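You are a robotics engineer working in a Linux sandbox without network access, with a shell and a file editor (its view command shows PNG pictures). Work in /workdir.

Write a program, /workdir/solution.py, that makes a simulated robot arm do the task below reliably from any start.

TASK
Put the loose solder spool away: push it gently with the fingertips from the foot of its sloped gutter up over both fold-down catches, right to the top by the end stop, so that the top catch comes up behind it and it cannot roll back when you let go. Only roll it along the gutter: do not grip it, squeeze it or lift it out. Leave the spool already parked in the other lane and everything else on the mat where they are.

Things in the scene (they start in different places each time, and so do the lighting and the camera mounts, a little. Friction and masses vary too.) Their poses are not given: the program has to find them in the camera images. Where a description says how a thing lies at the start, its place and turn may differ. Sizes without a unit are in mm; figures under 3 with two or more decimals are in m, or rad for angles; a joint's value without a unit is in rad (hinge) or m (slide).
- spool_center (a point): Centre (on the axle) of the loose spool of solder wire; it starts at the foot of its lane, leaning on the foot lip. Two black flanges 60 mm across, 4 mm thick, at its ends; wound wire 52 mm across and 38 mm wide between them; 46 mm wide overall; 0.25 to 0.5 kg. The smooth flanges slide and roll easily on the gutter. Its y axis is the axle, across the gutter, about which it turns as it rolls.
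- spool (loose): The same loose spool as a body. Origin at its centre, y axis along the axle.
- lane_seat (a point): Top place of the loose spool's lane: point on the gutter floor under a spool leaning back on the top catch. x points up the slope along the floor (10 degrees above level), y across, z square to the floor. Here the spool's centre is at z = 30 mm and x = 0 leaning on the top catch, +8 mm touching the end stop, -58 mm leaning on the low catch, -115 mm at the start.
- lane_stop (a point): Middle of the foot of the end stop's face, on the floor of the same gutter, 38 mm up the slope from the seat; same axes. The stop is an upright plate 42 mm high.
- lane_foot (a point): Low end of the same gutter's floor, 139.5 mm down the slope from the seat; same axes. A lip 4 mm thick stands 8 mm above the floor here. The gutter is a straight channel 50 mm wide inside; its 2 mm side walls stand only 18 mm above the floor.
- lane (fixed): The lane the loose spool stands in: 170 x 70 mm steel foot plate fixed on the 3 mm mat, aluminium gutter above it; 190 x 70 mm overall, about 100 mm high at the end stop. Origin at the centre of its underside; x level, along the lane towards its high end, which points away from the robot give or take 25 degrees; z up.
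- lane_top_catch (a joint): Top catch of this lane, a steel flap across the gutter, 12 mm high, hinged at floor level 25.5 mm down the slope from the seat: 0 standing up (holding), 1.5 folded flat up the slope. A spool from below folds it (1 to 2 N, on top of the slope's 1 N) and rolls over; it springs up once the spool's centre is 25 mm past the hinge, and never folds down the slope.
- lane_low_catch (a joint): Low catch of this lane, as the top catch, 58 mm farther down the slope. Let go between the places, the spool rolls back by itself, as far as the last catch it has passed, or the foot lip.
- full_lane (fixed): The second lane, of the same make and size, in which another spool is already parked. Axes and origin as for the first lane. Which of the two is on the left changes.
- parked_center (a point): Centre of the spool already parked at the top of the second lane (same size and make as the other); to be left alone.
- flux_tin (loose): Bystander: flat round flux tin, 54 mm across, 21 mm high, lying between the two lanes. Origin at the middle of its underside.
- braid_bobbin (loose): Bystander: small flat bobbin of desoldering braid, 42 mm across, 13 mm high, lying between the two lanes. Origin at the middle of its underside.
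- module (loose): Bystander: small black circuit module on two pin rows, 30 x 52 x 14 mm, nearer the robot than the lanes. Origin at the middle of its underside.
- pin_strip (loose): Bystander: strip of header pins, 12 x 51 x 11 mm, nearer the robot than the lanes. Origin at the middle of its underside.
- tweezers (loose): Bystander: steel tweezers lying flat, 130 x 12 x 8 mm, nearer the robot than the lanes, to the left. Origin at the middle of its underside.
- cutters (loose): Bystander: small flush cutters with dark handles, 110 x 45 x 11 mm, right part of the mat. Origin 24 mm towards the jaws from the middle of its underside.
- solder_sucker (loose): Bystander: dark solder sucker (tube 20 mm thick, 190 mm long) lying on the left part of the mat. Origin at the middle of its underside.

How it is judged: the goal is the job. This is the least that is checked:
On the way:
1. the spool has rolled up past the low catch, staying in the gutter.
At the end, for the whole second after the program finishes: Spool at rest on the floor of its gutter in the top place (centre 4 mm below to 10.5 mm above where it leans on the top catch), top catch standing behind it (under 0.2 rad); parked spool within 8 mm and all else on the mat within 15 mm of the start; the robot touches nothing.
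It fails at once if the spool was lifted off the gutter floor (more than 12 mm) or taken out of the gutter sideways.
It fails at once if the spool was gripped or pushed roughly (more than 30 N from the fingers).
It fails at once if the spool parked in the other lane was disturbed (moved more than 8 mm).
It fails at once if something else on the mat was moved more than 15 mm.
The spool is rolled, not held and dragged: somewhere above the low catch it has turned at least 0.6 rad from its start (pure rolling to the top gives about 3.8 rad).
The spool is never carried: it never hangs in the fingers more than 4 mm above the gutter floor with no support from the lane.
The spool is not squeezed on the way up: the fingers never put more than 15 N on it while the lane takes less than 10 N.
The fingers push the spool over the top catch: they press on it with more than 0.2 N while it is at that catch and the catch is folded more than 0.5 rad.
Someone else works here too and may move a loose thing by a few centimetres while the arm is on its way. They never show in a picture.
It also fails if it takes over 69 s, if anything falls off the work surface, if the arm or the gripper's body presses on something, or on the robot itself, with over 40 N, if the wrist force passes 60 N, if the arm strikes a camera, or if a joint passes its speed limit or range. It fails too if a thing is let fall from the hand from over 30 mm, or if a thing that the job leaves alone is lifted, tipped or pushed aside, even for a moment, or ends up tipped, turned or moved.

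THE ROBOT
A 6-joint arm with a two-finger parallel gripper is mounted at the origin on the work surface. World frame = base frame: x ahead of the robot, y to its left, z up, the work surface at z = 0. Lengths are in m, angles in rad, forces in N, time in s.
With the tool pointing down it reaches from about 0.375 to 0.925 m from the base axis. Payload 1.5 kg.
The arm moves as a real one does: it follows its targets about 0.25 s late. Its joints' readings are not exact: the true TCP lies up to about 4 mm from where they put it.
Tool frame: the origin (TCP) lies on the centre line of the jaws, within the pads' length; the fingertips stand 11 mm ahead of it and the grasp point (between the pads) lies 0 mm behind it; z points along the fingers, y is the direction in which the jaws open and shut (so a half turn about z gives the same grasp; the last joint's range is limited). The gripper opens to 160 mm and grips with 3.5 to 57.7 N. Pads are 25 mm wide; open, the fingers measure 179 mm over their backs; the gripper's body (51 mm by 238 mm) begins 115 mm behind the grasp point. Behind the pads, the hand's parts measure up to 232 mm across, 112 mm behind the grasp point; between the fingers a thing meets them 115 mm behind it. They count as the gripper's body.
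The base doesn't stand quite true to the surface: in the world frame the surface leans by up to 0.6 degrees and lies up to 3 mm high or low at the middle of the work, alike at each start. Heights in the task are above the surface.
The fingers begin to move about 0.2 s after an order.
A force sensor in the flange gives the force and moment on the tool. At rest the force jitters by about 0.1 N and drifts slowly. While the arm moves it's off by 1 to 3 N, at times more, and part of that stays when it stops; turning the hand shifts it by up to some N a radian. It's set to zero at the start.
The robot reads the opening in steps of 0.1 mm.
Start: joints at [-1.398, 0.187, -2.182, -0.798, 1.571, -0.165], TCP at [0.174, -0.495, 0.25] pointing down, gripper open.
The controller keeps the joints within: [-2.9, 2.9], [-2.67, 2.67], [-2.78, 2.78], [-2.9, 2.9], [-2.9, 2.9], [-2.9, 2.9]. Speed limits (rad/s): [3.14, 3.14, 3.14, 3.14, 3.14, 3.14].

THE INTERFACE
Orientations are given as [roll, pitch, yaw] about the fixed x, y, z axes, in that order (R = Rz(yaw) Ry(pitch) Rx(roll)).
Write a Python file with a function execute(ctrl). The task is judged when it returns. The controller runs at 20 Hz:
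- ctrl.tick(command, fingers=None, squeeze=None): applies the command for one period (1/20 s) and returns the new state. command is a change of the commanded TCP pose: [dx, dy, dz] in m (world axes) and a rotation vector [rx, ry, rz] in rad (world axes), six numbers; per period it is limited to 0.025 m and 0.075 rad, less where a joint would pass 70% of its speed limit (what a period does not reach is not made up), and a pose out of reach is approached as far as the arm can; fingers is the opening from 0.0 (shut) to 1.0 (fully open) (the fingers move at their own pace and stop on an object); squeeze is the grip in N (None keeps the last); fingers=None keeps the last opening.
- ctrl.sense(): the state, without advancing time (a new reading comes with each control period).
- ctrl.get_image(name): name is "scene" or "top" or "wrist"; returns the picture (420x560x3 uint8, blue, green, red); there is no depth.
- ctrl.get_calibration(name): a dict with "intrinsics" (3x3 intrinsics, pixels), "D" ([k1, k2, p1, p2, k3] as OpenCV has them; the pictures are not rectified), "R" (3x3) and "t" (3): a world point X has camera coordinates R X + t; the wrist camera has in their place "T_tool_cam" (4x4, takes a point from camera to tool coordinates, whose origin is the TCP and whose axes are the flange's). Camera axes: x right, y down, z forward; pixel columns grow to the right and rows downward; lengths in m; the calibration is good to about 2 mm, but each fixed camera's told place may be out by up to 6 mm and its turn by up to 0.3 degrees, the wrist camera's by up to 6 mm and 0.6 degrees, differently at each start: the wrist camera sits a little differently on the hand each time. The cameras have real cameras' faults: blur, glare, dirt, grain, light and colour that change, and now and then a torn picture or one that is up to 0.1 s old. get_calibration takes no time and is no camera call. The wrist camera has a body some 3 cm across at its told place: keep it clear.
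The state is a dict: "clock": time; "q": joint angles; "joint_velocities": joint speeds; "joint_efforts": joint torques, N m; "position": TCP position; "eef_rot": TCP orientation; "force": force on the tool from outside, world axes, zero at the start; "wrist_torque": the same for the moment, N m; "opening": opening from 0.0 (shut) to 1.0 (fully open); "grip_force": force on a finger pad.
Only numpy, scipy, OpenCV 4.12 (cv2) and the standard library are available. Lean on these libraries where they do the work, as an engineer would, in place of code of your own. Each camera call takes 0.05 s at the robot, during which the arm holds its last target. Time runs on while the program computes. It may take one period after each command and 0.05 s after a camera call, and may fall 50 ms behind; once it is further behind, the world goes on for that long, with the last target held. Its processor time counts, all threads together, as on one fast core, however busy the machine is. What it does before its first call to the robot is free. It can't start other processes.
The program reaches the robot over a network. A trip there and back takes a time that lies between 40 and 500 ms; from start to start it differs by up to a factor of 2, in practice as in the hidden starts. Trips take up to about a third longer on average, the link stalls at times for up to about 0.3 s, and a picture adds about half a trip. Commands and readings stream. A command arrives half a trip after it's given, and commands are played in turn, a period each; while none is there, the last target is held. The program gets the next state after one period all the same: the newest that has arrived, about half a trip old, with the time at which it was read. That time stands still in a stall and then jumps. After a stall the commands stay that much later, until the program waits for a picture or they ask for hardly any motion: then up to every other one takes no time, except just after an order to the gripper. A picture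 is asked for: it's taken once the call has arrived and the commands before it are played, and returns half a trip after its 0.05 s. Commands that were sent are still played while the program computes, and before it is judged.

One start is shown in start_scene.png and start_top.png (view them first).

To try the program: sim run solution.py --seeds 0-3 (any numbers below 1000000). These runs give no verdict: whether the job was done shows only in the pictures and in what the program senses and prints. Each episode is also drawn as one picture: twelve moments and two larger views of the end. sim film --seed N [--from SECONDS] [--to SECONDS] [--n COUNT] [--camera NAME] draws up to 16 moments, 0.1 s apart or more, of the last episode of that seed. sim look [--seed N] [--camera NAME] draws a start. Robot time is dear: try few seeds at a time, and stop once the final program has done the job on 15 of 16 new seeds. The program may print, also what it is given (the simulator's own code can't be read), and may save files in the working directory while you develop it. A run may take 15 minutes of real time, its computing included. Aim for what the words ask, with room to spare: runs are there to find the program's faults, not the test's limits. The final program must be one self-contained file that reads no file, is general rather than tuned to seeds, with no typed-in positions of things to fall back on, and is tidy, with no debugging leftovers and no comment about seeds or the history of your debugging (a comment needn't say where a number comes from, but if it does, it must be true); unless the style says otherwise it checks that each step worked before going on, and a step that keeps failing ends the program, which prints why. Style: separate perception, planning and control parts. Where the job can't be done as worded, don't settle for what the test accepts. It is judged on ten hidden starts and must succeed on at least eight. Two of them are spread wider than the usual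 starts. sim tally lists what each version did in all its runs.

View /workdir/start_scene.png

View /workdir/start_top.png

```bash
cd /workdir; ls -la; sim --help; sim run --help; sim film --help; sim look --help; python3 -V; nproc
```

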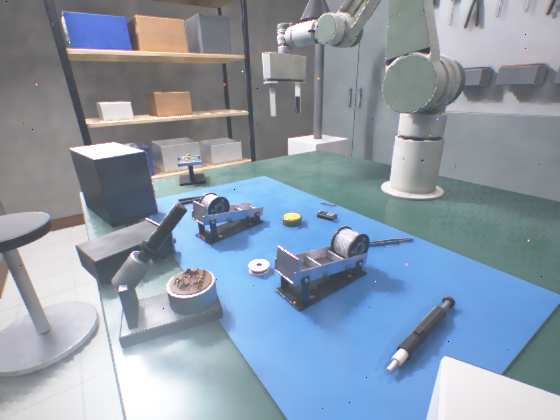

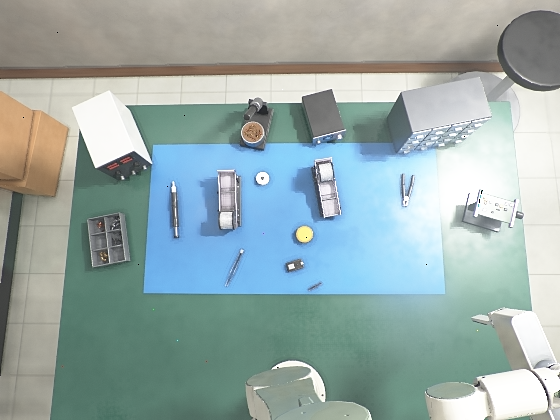

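```text
total 536
drwxr-xr-x  3 agent agent   4096 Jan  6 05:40 .
drwxr-xr-x 23 root  root    4096 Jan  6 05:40 ..
drwxr-xr-x  2 agent agent   4096 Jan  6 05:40 pics
-rw-r--r--  1 agent agent 259577 Jan  1  1970 start_scene.png
-rw-r--r--  1 agent agent 270767 Jan  1  1970 start_top.png
usage: sim [-h] {run,look,film,tally} ...

positional arguments:
  {run,look,film,tally}

options:
  -h, --help            show this help message and exit
usage: sim run [-h] [--seeds SEEDS] [--film] program

positional arguments:
  program

options:
  -h, --help     show this help message and exit
  --seeds SEEDS
  --film
usage: sim film [-h] [--seed SEED] [--from START] [--to STOP] [--n N]
                [--camera CAMERA]

options:
  -h, --help       show this help message and exit
  --seed SEED
  --from START
  --to STOP
  --n N
  --camera CAMERA
usage: sim look [-h] [--seed SEED] [--camera CAMERA]

options:
  -h, --help       show this help message and exit
  --seed SEED
  --camera CAMERA
Python 3.13.15
4
```

```bash
cd /workdir; for s in 1 2 3 4 5 6; do sim look --seed $s --camera top; done; sim look --seed 1 --camera wrist; sim look --seed 1; ls pics; python3 -c "import cv2,scipy,numpy;print(cv2.__version__,scipy.__version__)"; python3 -c "import matplotlib"
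```

```text
picture: /workdir/pics/look_1.png
picture: /workdir/pics/look_2.png
picture: /workdir/pics/look_3.png
picture: /workdir/pics/look_4.png
picture: /workdir/pics/look_5.png
picture: /workdir/pics/look_6.png
picture: /workdir/pics/look_7.png
picture: /workdir/pics/look_8.png
look_1.png
look_2.png
look_3.png
look_4.png
look_5.png
look_6.png
look_7.png
look_8.png
4.12.0 1.16.1
Traceback (most recent call last):
  File "<string>", line 1, in <module>
    import matplotlib
ModuleNotFoundError: No module named 'matplotlib'
```

```bash
cd /workdir; python3 -c "
import cv2,numpy as np
im=[cv2.imread(f'pics/look_{i}.png') for i in range(1,9)]
print([i.shape for i in im])
cv2.imwrite('m.png',np.vstack([np.hstack(im[0:3]),np.hstack(im[3:6]),np.hstack(im[6:8]+[im[7]*0])]))"
```

View /workdir/m.png

```text
[(420, 560, 3), (420, 560, 3), (420, 560, 3), (420, 560, 3), (420, 560, 3), (420, 560, 3), (420, 560, 3), (420, 560, 3)]
```

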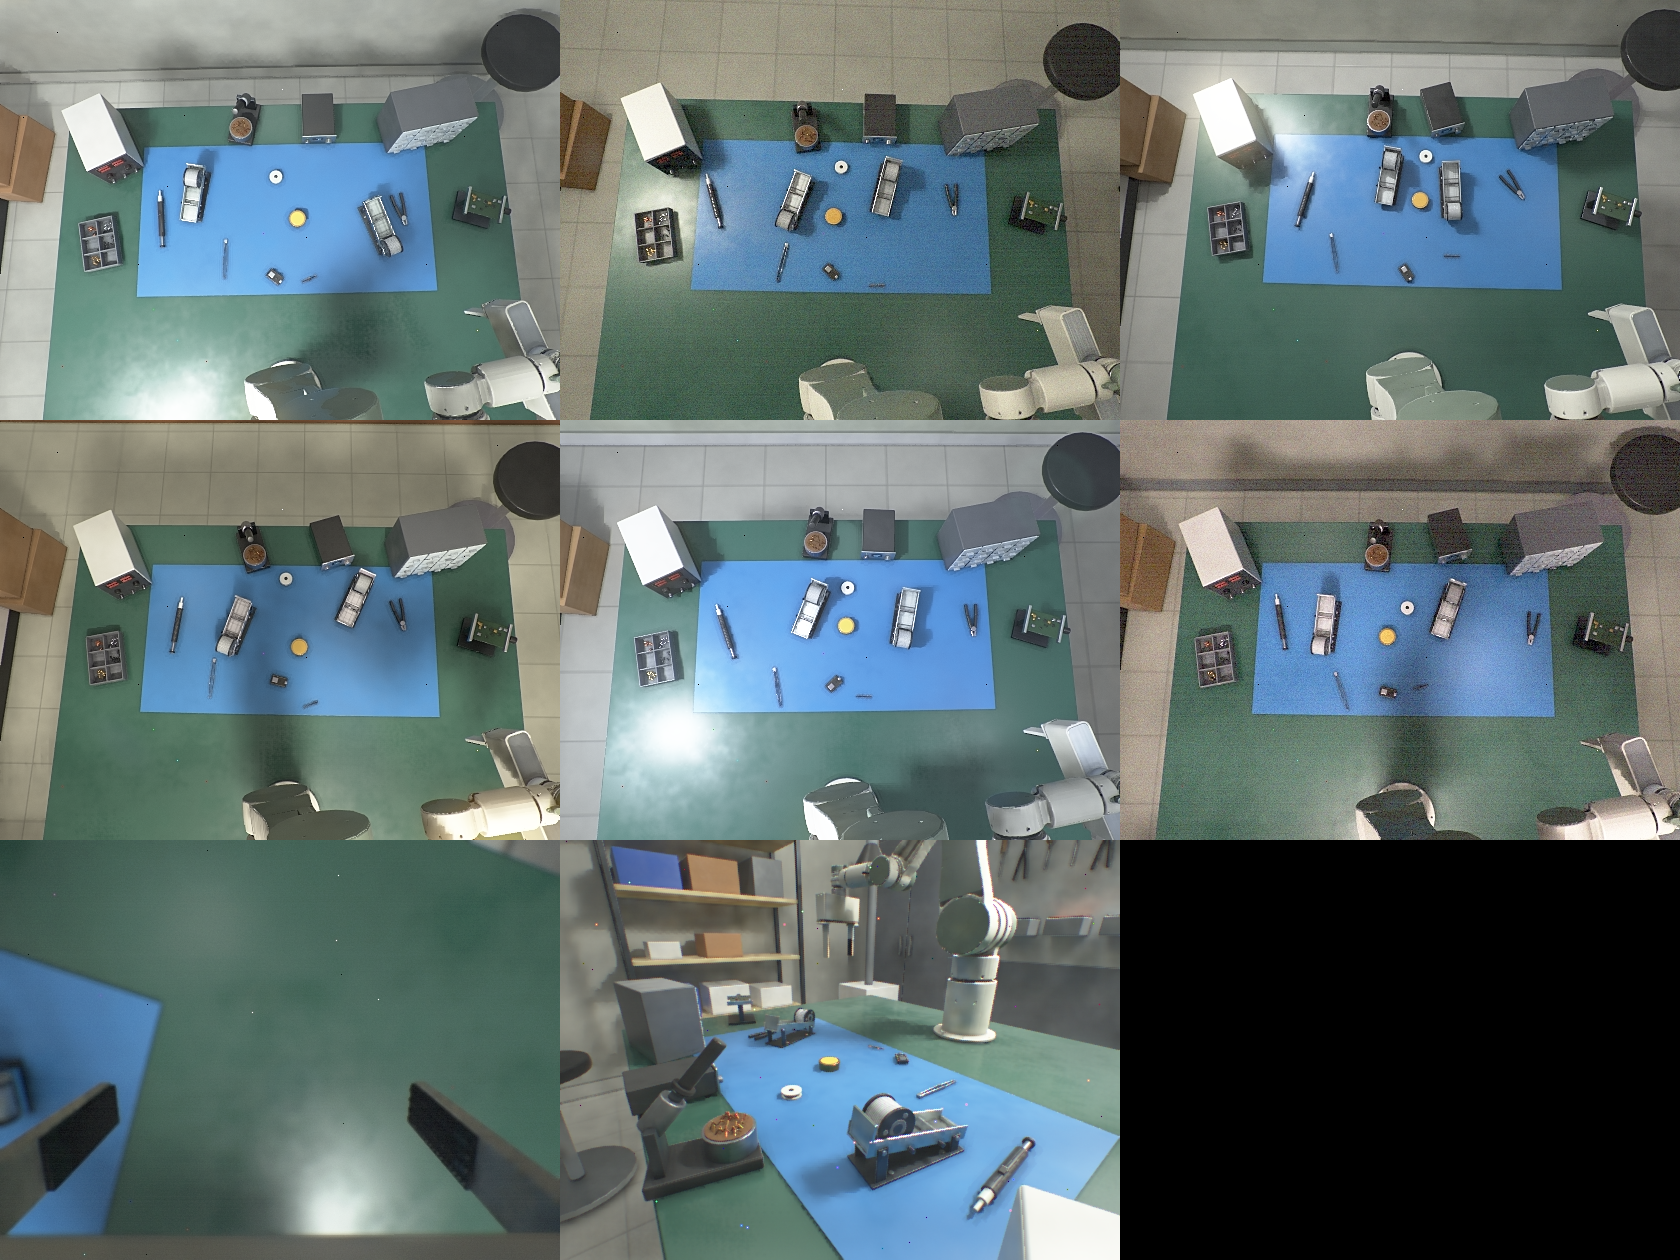

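```bash
cd /workdir; mkdir -p data; cat > ex1.py <<'E'
import numpy as np, cv2, pickle, time
from scipy.spatial.transform import Rotation as Rot
def execute(ctrl):
    np.set_printoptions(precision=4,suppress=True)
    for n in ("scene","top","wrist"): print(n,ctrl.get_calibration(n))
    s=ctrl.sense(); print(s)
    for n in ("scene","top","wrist"):
        im=ctrl.get_image(n); print(ctrl.sense()['clock'])
    for i in range(40):
        s=ctrl.tick([0,0,0.005 if i<10 else 0,0,0,0],fingers=0.0)
        print(s['clock'],s['position'],s['opening'],s['force'])
    cv2.imwrite('data/w0.png',ctrl.get_image('wrist'))
E
sim run ex1.py --seeds 0
```

```text
seed 0: ran (4.13 s)
  peaks (forces smoothed over 0.04 s; joint_speed as a share of its limit): {'wrist_N': 1.23, 'joint_speed': 0.11}
  printed:
    scene {'intrinsics': array([[294.6222,   0.    , 279.5   ],
           [  0.    , 294.6222, 209.5   ],
           [  0.    ,   0.    ,   1.    ]]), 'D': array([ 0.003 , -0.0001,  0.    ,  0.    ,  0.    ]), 'R': array([[-0.8211,  0.5708,  0.004 ],
           [ 0.2217,  0.3254, -0.9192],
           [-0.526 , -0.7539, -0.3937]]), 't': array([ 0.4448, -0.0595,  1.0372])}
    top {'intrinsics': array([[377.475 ,   0.    , 287.9408],
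           [  0.    , 377.0667, 210.025 ],
           [  0.    ,   0.    ,   1.    ]]), 'D': array([-0.0546,  0.0641,  0.0003, -0.    , -0.0207]), 'R': array([[-0.0073, -1.    ,  0.0015],
           [-0.9839,  0.0069, -0.1788],
           [ 0.1787, -0.0028, -0.9839]]), 't': array([-0.0105,  0.5597,  1.117 ])}
    wrist {'intrinsics': array([[381.045 ,   0.    , 272.2025],
           [  0.    , 379.995 , 211.88  ],
           [  0.    ,   0.    ,   1.    ]]), 'D': array([-0.0515,  0.0546, -0.0006,  0.0004, -0.0178]), 'T_tool_cam': array([[ 0.0005, -0.9732, -0.2301,  0.0713],
           [ 1.    ,  0.0004,  0.0005,  0.0019],
           [-0.0004, -0.2301,  0.9732, -0.1874],
           [ 0.    ,  0.    ,  0.    ,  1.    ]])}
    {'clock': 0.0, 'q': array([-1.3982,  0.1871, -2.1897, -0.7919,  1.5708, -0.1652]), 'joint_velocities': array([ 0.0011, -0.0006, -0.0041, -0.0001, -0.003 , -0.0001]), 'joint_efforts': array([ -0.2968, -34.628 ,  19.7387,  -5.0074,  -0.0027,   0.0033]), 'position': array([ 0.173 , -0.4897,  0.2447]), 'eef_rot': array([-3.1393,  0.0139, -1.2329]), 'force': array([0., 0., 0.]), 'wrist_torque': array([-0.    , -0.0007,  0.0004]), 'grip_force': 0.0, 'opening': 1.000250062515629}
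    0.1417
    0.375
    0.5583
    0.625 [ 0.173  -0.4897  0.2448] 1.000250062515629 [-0.1351 -0.2514 -0.1804]
    0.6667 [ 0.173  -0.4897  0.2448] 1.000250062515629 [-0.1647 -0.1211 -0.0482]
    0.7167 [ 0.173  -0.4897  0.2447] 1.000250062515629 [-0.0466 -0.1777 -0.0826]
    0.7667 [ 0.173  -0.4896  0.2448] 1.000250062515629 [-0.2599 -0.423  -0.0801]
    0.8083 [ 0.1729 -0.4894  0.2451] 1.000250062515629 [-0.3567 -0.0214 -1.1133]
    0.8583 [ 0.173  -0.4898  0.247 ] 1.000250062515629 [ 0.2971 -0.5308 -1.488 ]
    0.9167 [ 0.1733 -0.4915  0.2515] 0.9721180295073769 [-0.1842 -0.2089 -1.5761]
    0.9583 [ 0.1735 -0.4926  0.2555] 0.9307014253563392 [-0.61   -0.2673 -0.8308]
    1.0083 [ 0.1737 -0.4936  0.2603] 0.8728744686171543 [ 0.2573  0.2452 -0.9342]
    1.0583 [ 0.1738 -0.4942  0.2651] 0.8111402850712679 [-0.3087  0.4584 -0.5945]
    1.125 [ 0.1739 -0.4946  0.2715] 0.7267441860465117 [-0.1387  0.4222 -0.5738]
    1.175 [ 0.1739 -0.4947  0.2762] 0.6634471117779445 [-0.0041 -0.3413 -0.5834]
    1.2167 [ 0.1739 -0.4946  0.2802] 0.6110902725681421 [ 0.6733  0.2968 -1.2007]
    1.2667 [ 0.1739 -0.4946  0.285 ] 0.547793198299575 [-0.3501  0.3836 -0.5282]
    1.3167 [ 0.174  -0.4951  0.2897] 0.48371467866966744 [-0.885   0.4621 -0.5594]
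    1.3667 [ 0.1741 -0.4956  0.2935] 0.4204176044011003 [-0.3536  1.087  -0.0578]
    1.4083 [ 0.1741 -0.4957  0.2954] 0.3680607651912979 [ 0.0034  0.7871 -0.2298]
    1.475 [ 0.174  -0.4952  0.2968] 0.2828832208052013 [-0.0831  0.1785 -0.4161]
    1.525 [ 0.1739 -0.4949  0.2972] 0.2195861465366342 [-0.3023  0.2389 -0.3277]
    1.5667 [ 0.1739 -0.4948  0.2974] 0.16722930732683172 [-0.3536  0.1425 -0.6559]
    1.625 [ 0.1739 -0.4948  0.2978] 0.09299199799949989 [ 0.0056  0.2683 -0.3393]
    1.6583 [ 0.1739 -0.4948  0.298 ] 0.051575393848462124 [ 0.3068  0.3051 -0.6277]
    1.7167 [ 0.1739 -0.4949  0.2984] 0.014847461865466366 [ 0.172   0.4904 -0.7307]
    1.775 [ 0.174  -0.495   0.2986] 0.0046886721680420105 [ 0.0743  0.6163 -0.7998]
    1.825 [ 0.174  -0.4951  0.2988] 0.0031257814453613405 [ 0.264   0.2221 -0.6819]
    1.8667 [ 0.174  -0.4951  0.2989] 0.0031257814453613405 [ 0.2495  0.2856 -0.7931]
    1.925 [ 0.174  -0.4951  0.2991] 0.0031257814453613405 [ 0.5456  0.3542 -0.9975]
    1.9667 [ 0.174  -0.4952  0.2992] 0.0031257814453613405 [ 0.3668  0.3355 -0.8829]
    2.0083 [ 0.174  -0.4952  0.2992] 0.0031257814453613405 [ 0.3154  0.3895 -0.8546]
    2.075 [ 0.174  -0.4952  0.2993] 0.0031257814453613405 [ 0.2996  0.3745 -1.141 ]
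    2.125 [ 0.174  -0.4952  0.2994] 0.0031257814453613405 [ 0.0093  0.386  -1.1885]
    2.1667 [ 0.174  -0.4953  0.2994] 0.0031257814453613405 [ 0.0496  0.4799 -1.1695]
    2.225 [ 0.174  -0.4953  0.2994] 0.0031257814453613405 [-0.0189  0.6063 -1.0434]
    2.2667 [ 0.174  -0.4953  0.2994] 0.0031257814453613405 [ 0.0088  0.35   -1.0016]
    2.325 [ 0.174  -0.4953  0.2995] 0.0031257814453613405 [ 0.0468  0.3849 -1.1971]
    2.3667 [ 0.174  -0.4953  0.2995] 0.0031257814453613405 [-0.1507  0.597  -1.276 ]
    2.4083 [ 0.174  -0.4953  0.2995] 0.0031257814453613405 [ 0.1084  0.4704 -1.3019]
    2.4667 [ 0.174  -0.4953  0.2995] 0.0031257814453613405 [ 0.115   0.5235 -1.1723]
    2.5167 [ 0.174  -0.4953  0.2995] 0.0031257814453613405 [ 0.0667  0.4658 -1.163 ]
    2.575 [ 0.174  -0.4953  0.2995] 0.0031257814453613405 [ 0.1181  0.3667 -1.1762]
seed 0 drawn, picture: /workdir/pics/film_1_0.png
1 run
```

View /workdir/pics/film_1_0.png

View /workdir/data/w0.png

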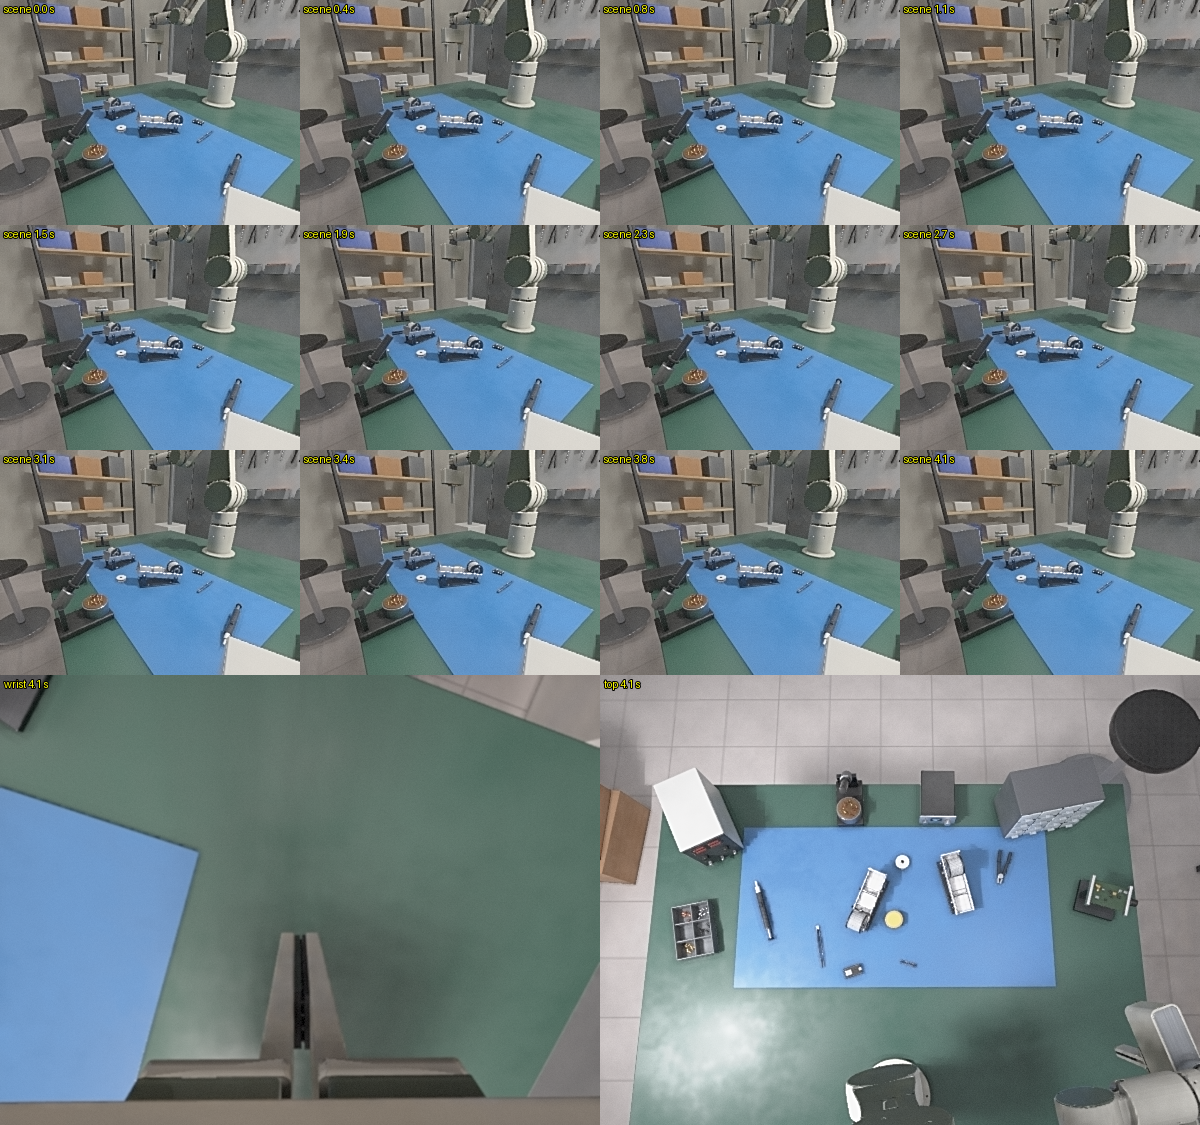

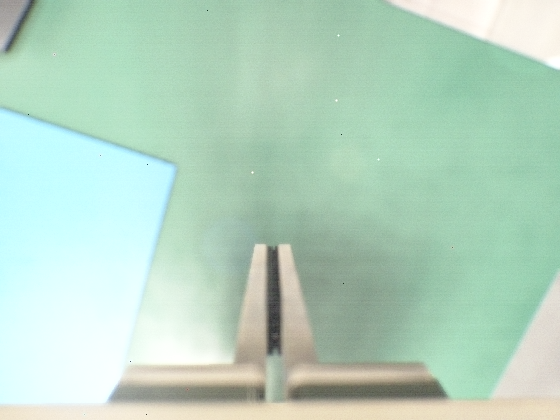

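```bash
cd /workdir; python3 -c "
import cv2,numpy as np
im=[cv2.imread(f'pics/look_{i}.png')[130:280,160:420] for i in range(1,7)]
im=[cv2.resize(i,None,fx=3.5,fy=3.5,interpolation=cv2.INTER_CUBIC) for i in im]
cv2.imwrite('m.png',np.vstack([np.hstack(im[0:2]),np.hstack(im[2:4]),np.hstack(im[4:6])]))
cv2.imwrite('m2.png',cv2.resize(cv2.imread('pics/look_8.png')[230:370,260:440],None,fx=6,fy=6,interpolation=cv2.INTER_CUBIC))"
```

View /workdir/m.png

View /workdir/m2.png

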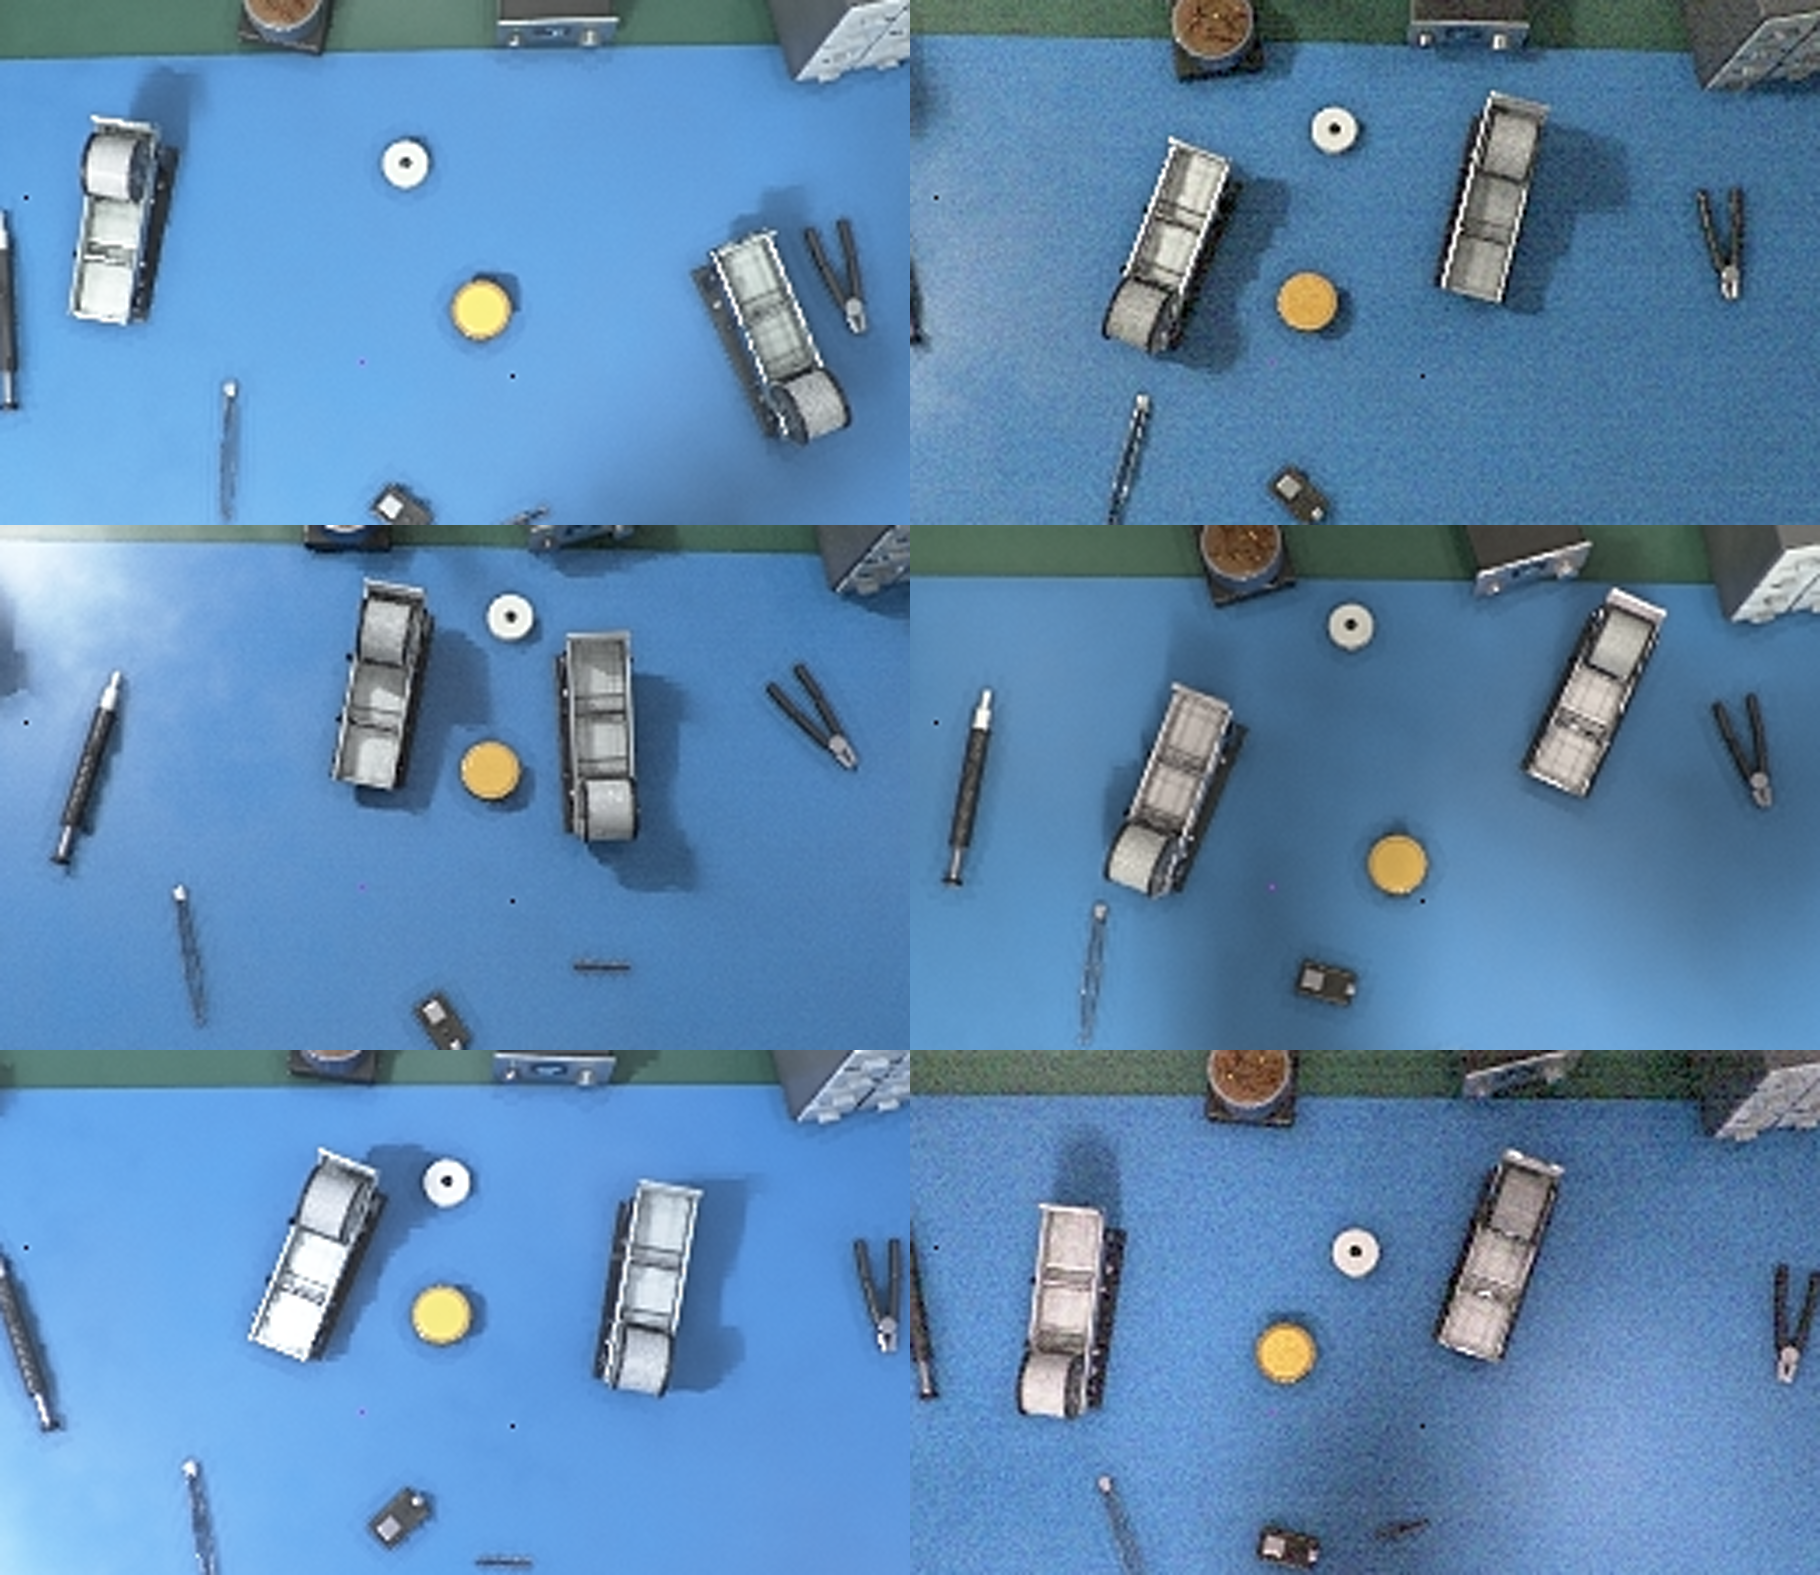

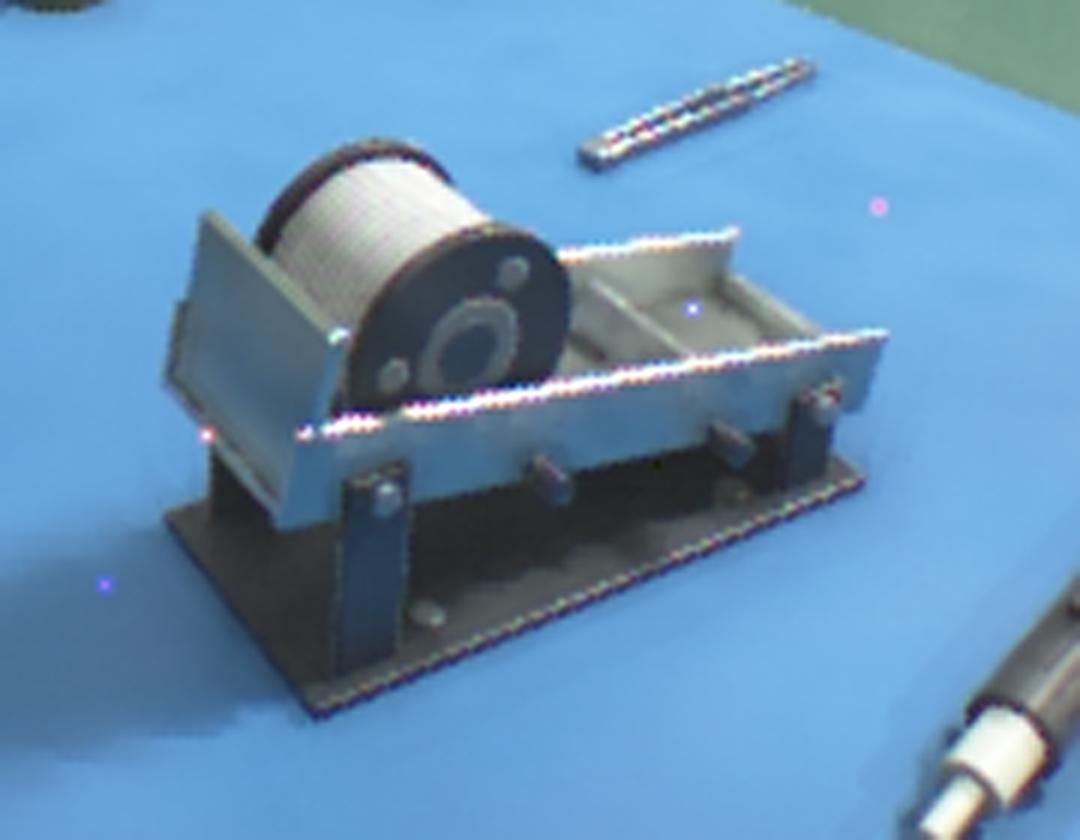

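```bash
cd /workdir; cat > ex2.py <<'E'
import numpy as np, cv2, pickle, time, os
from scipy.spatial.transform import Rotation as Rot
def coarse(im,c):
    res=.003
    xs=np.arange(.3,.95,res); ys=np.arange(-.5,.5,res)
    X,Y=np.meshgrid(xs,ys,indexing='ij')
    P=np.stack([X,Y,X*0+.055],-1).reshape(-1,3)
    uv=cv2.projectPoints(P,cv2.Rodrigues(c['R'])[0],c['t'],c['intrinsics'],c['D'])[0].reshape(*X.shape,2).astype(np.float32)
    o=cv2.remap(cv2.GaussianBlur(im,(0,0),.8),uv,None,cv2.INTER_LINEAR).astype(np.float32)
    b=(o[...,0]-o[...,2])/(o[...,0]+o[...,2]+20)
    ref=np.percentile(b,75); m=np.clip(b/ref,0,.7)
    best=[];yaws=np.radians(np.arange(-45,46,3))
    g=np.arange(-42,43)*res; A,B=np.meshgrid(g,g,indexing='ij')
    for a in yaws:
        u=abs(A*np.cos(a)+B*np.sin(a)); v=abs(-A*np.sin(a)+B*np.cos(a))
        i=(u<.09)&(v<.028); r=(u<.11)&(v<.055)&~((u<.095)&(v<.036))
        best.append(cv2.filter2D(m,-1,(r/r.sum()-i/i.sum()).astype(np.float32)))
    S=np.array(best); out=[]
    for k in range(2):
        a,i,j=np.unravel_index(S.argmax(),S.shape); out.append((xs[i],ys[j],yaws[a],S.max()))
        S[:,np.hypot(X-xs[i],Y-ys[j])<.11]=-1
    return out
class Arm:
    def __init__(s,c):
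        s.c=c; st=c.sense(); s.p=st['position'].copy(); s.R=Rot.from_euler('xyz',st['eef_rot'])
    def go(s,p,R,v=.3,f=None):
        for it in range(2):
            p0,R0=s.p,s.R; rv=(R*R0.inv()).as_rotvec()
            pol=lambda q:np.array([np.hypot(q[0],q[1]),np.arctan2(q[1],q[0]),q[2]])
            a,b=pol(p0),pol(p)
            n=int(max(np.linalg.norm(p-p0)/v,np.linalg.norm(rv)/.8,.3)*1.5*20)
            for k in range(1,n+1):
                t=k/n; t=t*t*(3-2*t); q=a+(b-a)*t; q=np.array([q[0]*np.cos(q[1]),q[0]*np.sin(q[1]),q[2]])
                Rn=Rot.from_rotvec(rv*t)*R0
                s.c.tick([*(q-s.p),*(Rn*s.R.inv()).as_rotvec()],fingers=f); s.p,s.R=q,Rn
            for k in range(20): st=s.c.tick([0]*6)
            s.p=st['position'].copy(); s.R=Rot.from_euler('xyz',st['eef_rot'])
            print('err',(s.p-p)*1000,(s.R*R.inv()).as_rotvec(),st['clock'],st['force'],st['q'])
            if np.linalg.norm(s.p-p)<.003:break
def execute(ctrl):
    np.set_printoptions(precision=3,suppress=True)
    D={'cal':{n:ctrl.get_calibration(n) for n in("scene","top","wrist")},'shots':[]}
    def shot(n,tag):
        im=ctrl.get_image(n); D['shots'].append((n,tag,im,ctrl.sense())); return im
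    im=shot('top','s');shot('top','s');shot('scene','s');shot('wrist','s')
    L=sorted(coarse(im,D['cal']['top']),key=lambda l:l[1]); print(L); D['L']=L
    a=Arm(ctrl)
    for k,(x,y,yaw,_) in enumerate(L):
        d=np.array([np.cos(yaw),np.sin(yaw),0]); c=np.array([x,y,0])
        R=Rot.from_euler('xyz',[np.pi,0,yaw])
        a.go(c-.06*d+[0,0,.2],R,f=1.); shot('wrist',f'A{k}')
        a.go(c-.06*d+[0,0,.135],R,f=1.); shot('wrist',f'B{k}')
        a.go(c-.11*d+[0,0,.125],R,f=0.); shot('wrist',f'C{k}')
        a.go(c-.11*d+[0,0,.2],R,f=0.)
    pickle.dump(D,open(f'data/d{int(time.time()*1000)}.pkl','wb'))
E
sim run ex2.py --seeds 0-2; ls data
cat > v.py <<'E'
import pickle,glob,cv2,numpy as np
rows=[]
for f in sorted(glob.glob('data/d*.pkl')):
    D=pickle.load(open(f,'rb')); w=[s[2] for s in D['shots'] if s[0]=='wrist'][1:]
    rows+= [np.hstack(w[:3]),np.hstack(w[3:])]
cv2.imwrite('m.png',np.vstack(rows[:3]));cv2.imwrite('m2.png',np.vstack(rows[3:]))
E
python3 v.py
```

View /workdir/m.png

View /workdir/m2.png

```text
seed 0: ran (19.98 s, 0.14 s of it while the program computed)
  peaks (forces smoothed over 0.04 s; joint_speed as a share of its limit): {'wrist_N': 1.72, 'joint_speed': 0.35}
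  printed:
    [(np.float64(0.6120000000000003), np.float64(-0.18199999999999972), np.float64(0.20943951023931956), np.float32(0.62887925)), (np.float64(0.5580000000000003), np.float64(0.07900000000000051), np.float64(-0.3665191429188092), np.float32(0.48059073))]
    err [ 0.909 -5.744  4.771] [ 0.001 -0.014 -0.   ] 4.6167 [-13.292  -7.96   -0.816] [-0.497  0.4   -2.065 -0.906  1.578 -0.706]
    err [ 0.239 -0.023  0.176] [-0. -0.  0.] 6.0667 [-12.964  -7.763  -0.207] [-0.486  0.406 -2.064 -0.9    1.571 -0.695]
    err [-0.069  0.134  0.049] [0. 0. 0.] 7.7167 [-12.441  -7.258  -0.398] [-0.486  0.556 -2.114 -1.099  1.571 -0.695]
    err [-0.002 -0.003 -0.189] [0. 0. 0.] 9.375 [-12.81   -7.615  -0.145] [-0.545  0.533 -2.249 -1.211  1.571 -0.755]
    err [-0.275  0.03  -0.368] [ 0.     0.001 -0.   ] 11.0333 [-13.079  -7.558  -0.611] [-0.545  0.335 -2.191 -0.955  1.571 -0.755]
    err [ 0.194 -0.158  0.329] [-0. -0. -0.] 13.55 [-9.726 -2.396 -0.244] [ 0.028  0.278 -2.284 -0.992  1.57   0.395]
    err [0.108 0.135 0.256] [-0.    -0.001  0.   ] 15.2 [-9.728 -2.536  0.093] [ 0.028  0.467 -2.343 -1.239  1.571  0.395]
    err [-0.01  -0.022 -0.209] [ 0.  0. -0.] 16.85 [-9.166 -1.96  -0.419] [ 0.07   0.462 -2.473 -1.364  1.571  0.436]
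    err [-0.359  0.1   -0.389] [-0.     0.001  0.   ] 18.5417 [-9.275 -2.452 -0.136] [ 0.07   0.205 -2.401 -1.035  1.571  0.436]
seed 1: ran (23.12 s, 0.14 s of it while the program computed)
  peaks (forces smoothed over 0.04 s; joint_speed as a share of its limit): {'wrist_N': 1.88, 'joint_speed': 0.24}
  printed:
    [(np.float64(0.49800000000000016), np.float64(-0.2899999999999998), np.float64(0.3665191429188092), np.float32(0.53157645)), (np.float64(0.6180000000000003), np.float64(0.3040000000000007), np.float64(-0.10471975511965978), np.float32(0.55040914))]
    err [ 0.908 -5.72   4.778] [ 0.003 -0.014 -0.   ] 5.2 [ 1.233 11.03   0.461] [-0.786  0.323 -2.194 -0.954  1.582 -1.153]
    err [0.043 0.041 0.004] [ 0. -0.  0.] 6.65 [ 1.037 11.189  0.115] [-0.774  0.328 -2.202 -0.959  1.571 -1.141]
    err [ 0.181 -0.026  0.327] [-0. -0.  0.] 8.4167 [ 1.355 11.07   0.609] [-0.774  0.499 -2.255 -1.185  1.571 -1.141]
    err [ 0.03   0.118 -0.277] [0. 0. 0.] 10.1667 [ 1.462 11.074  0.399] [-0.863  0.502 -2.34  -1.271  1.571 -1.23 ]
    err [-0.326  0.135 -0.513] [ 0.001  0.001 -0.   ] 11.975 [ 1.41  10.624 -0.319] [-0.864  0.284 -2.278 -0.99   1.571 -1.23 ]
    err [ 0.177 -0.358  0.429] [-0.001 -0.    -0.   ] 16.2667 [2.484 7.661 0.047] [ 0.371  0.495 -1.9   -0.824  1.57   0.476]
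    err [0.086 0.283 0.417] [ 0.    -0.001  0.   ] 18.0667 [2.839 8.243 0.403] [ 0.372  0.625 -1.946 -1.001  1.571  0.476]
    err [ 0.037 -0.114 -0.351] [ 0.  0. -0.] 19.85 [ 3.036  7.482 -0.08 ] [ 0.41   0.596 -2.08  -1.106  1.571  0.515]
    err [-0.404 -0.007 -0.513] [-0.     0.001  0.   ] 21.625 [ 3.027  7.767 -0.244] [ 0.411  0.427 -2.029 -0.884  1.571  0.515]
seed 2: ran (20.88 s, 0.14 s of it while the program computed)
  peaks (forces smoothed over 0.04 s; joint_speed as a share of its limit): {'wrist_N': 1.83, 'joint_speed': 0.21}
  printed:
    [(np.float64(0.6450000000000002), np.float64(-0.13399999999999967), np.float64(-0.2617993877991494), np.float32(0.6784536)), (np.float64(0.5910000000000002), np.float64(0.15700000000000058), np.float64(-0.3141592653589793), np.float32(0.6635083))]
    err [ 0.897 -5.837  4.772] [-0.006 -0.013 -0.   ] 5.0083 [ 0.347  2.087 -0.064] [-0.352  0.421 -2.03  -0.894  1.57  -0.09 ]
    err [0.061 0.164 0.007] [ 0. -0.  0.] 6.4667 [0.084 2.228 0.239] [-0.344  0.427 -2.027 -0.883  1.571 -0.082]
    err [0.209 0.168 0.346] [-0.    -0.001  0.   ] 8.225 [-0.157  2.269  0.193] [-0.343  0.572 -2.075 -1.076  1.571 -0.082]
    err [-0.023 -0.192 -0.302] [ 0.  0. -0.] 9.9917 [ 0.138  2.4   -0.068] [-0.352  0.539 -2.235 -1.202  1.571 -0.09 ]
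    err [-0.413 -0.078 -0.47 ] [ 0.     0.001 -0.   ] 11.75 [ 0.278  2.263 -0.238] [-0.352  0.343 -2.178 -0.949  1.571 -0.09 ]
    err [ 0.298 -0.123  0.407] [-0.    -0.001 -0.   ] 14.1417 [ 0.475  2.229 -0.066] [ 0.163  0.364 -2.138 -0.932  1.571  0.477]
    err [0.133 0.208 0.356] [-0.    -0.001  0.   ] 15.9 [0.013 2.866 0.246] [ 0.164  0.525 -2.19  -1.145  1.571  0.478]
    err [ 0.011  0.012 -0.283] [ 0.  0. -0.] 17.6417 [ 0.236  2.101 -0.298] [ 0.208  0.51  -2.316 -1.255  1.571  0.522]
    err [-0.452  0.075 -0.486] [-0.     0.001  0.   ] 19.4083 [ 0.08   2.364 -0.617] [ 0.209  0.297 -2.255 -0.981  1.571  0.522]
seed 0 drawn, picture: /workdir/pics/film_4_0.png
seed 1 drawn, picture: /workdir/pics/film_4_1.png
seed 2 drawn, picture: /workdir/pics/film_4_2.png
3 run
d1799214174377.pkl
d1799214174834.pkl
d1799214176412.pkl
w0.png
```

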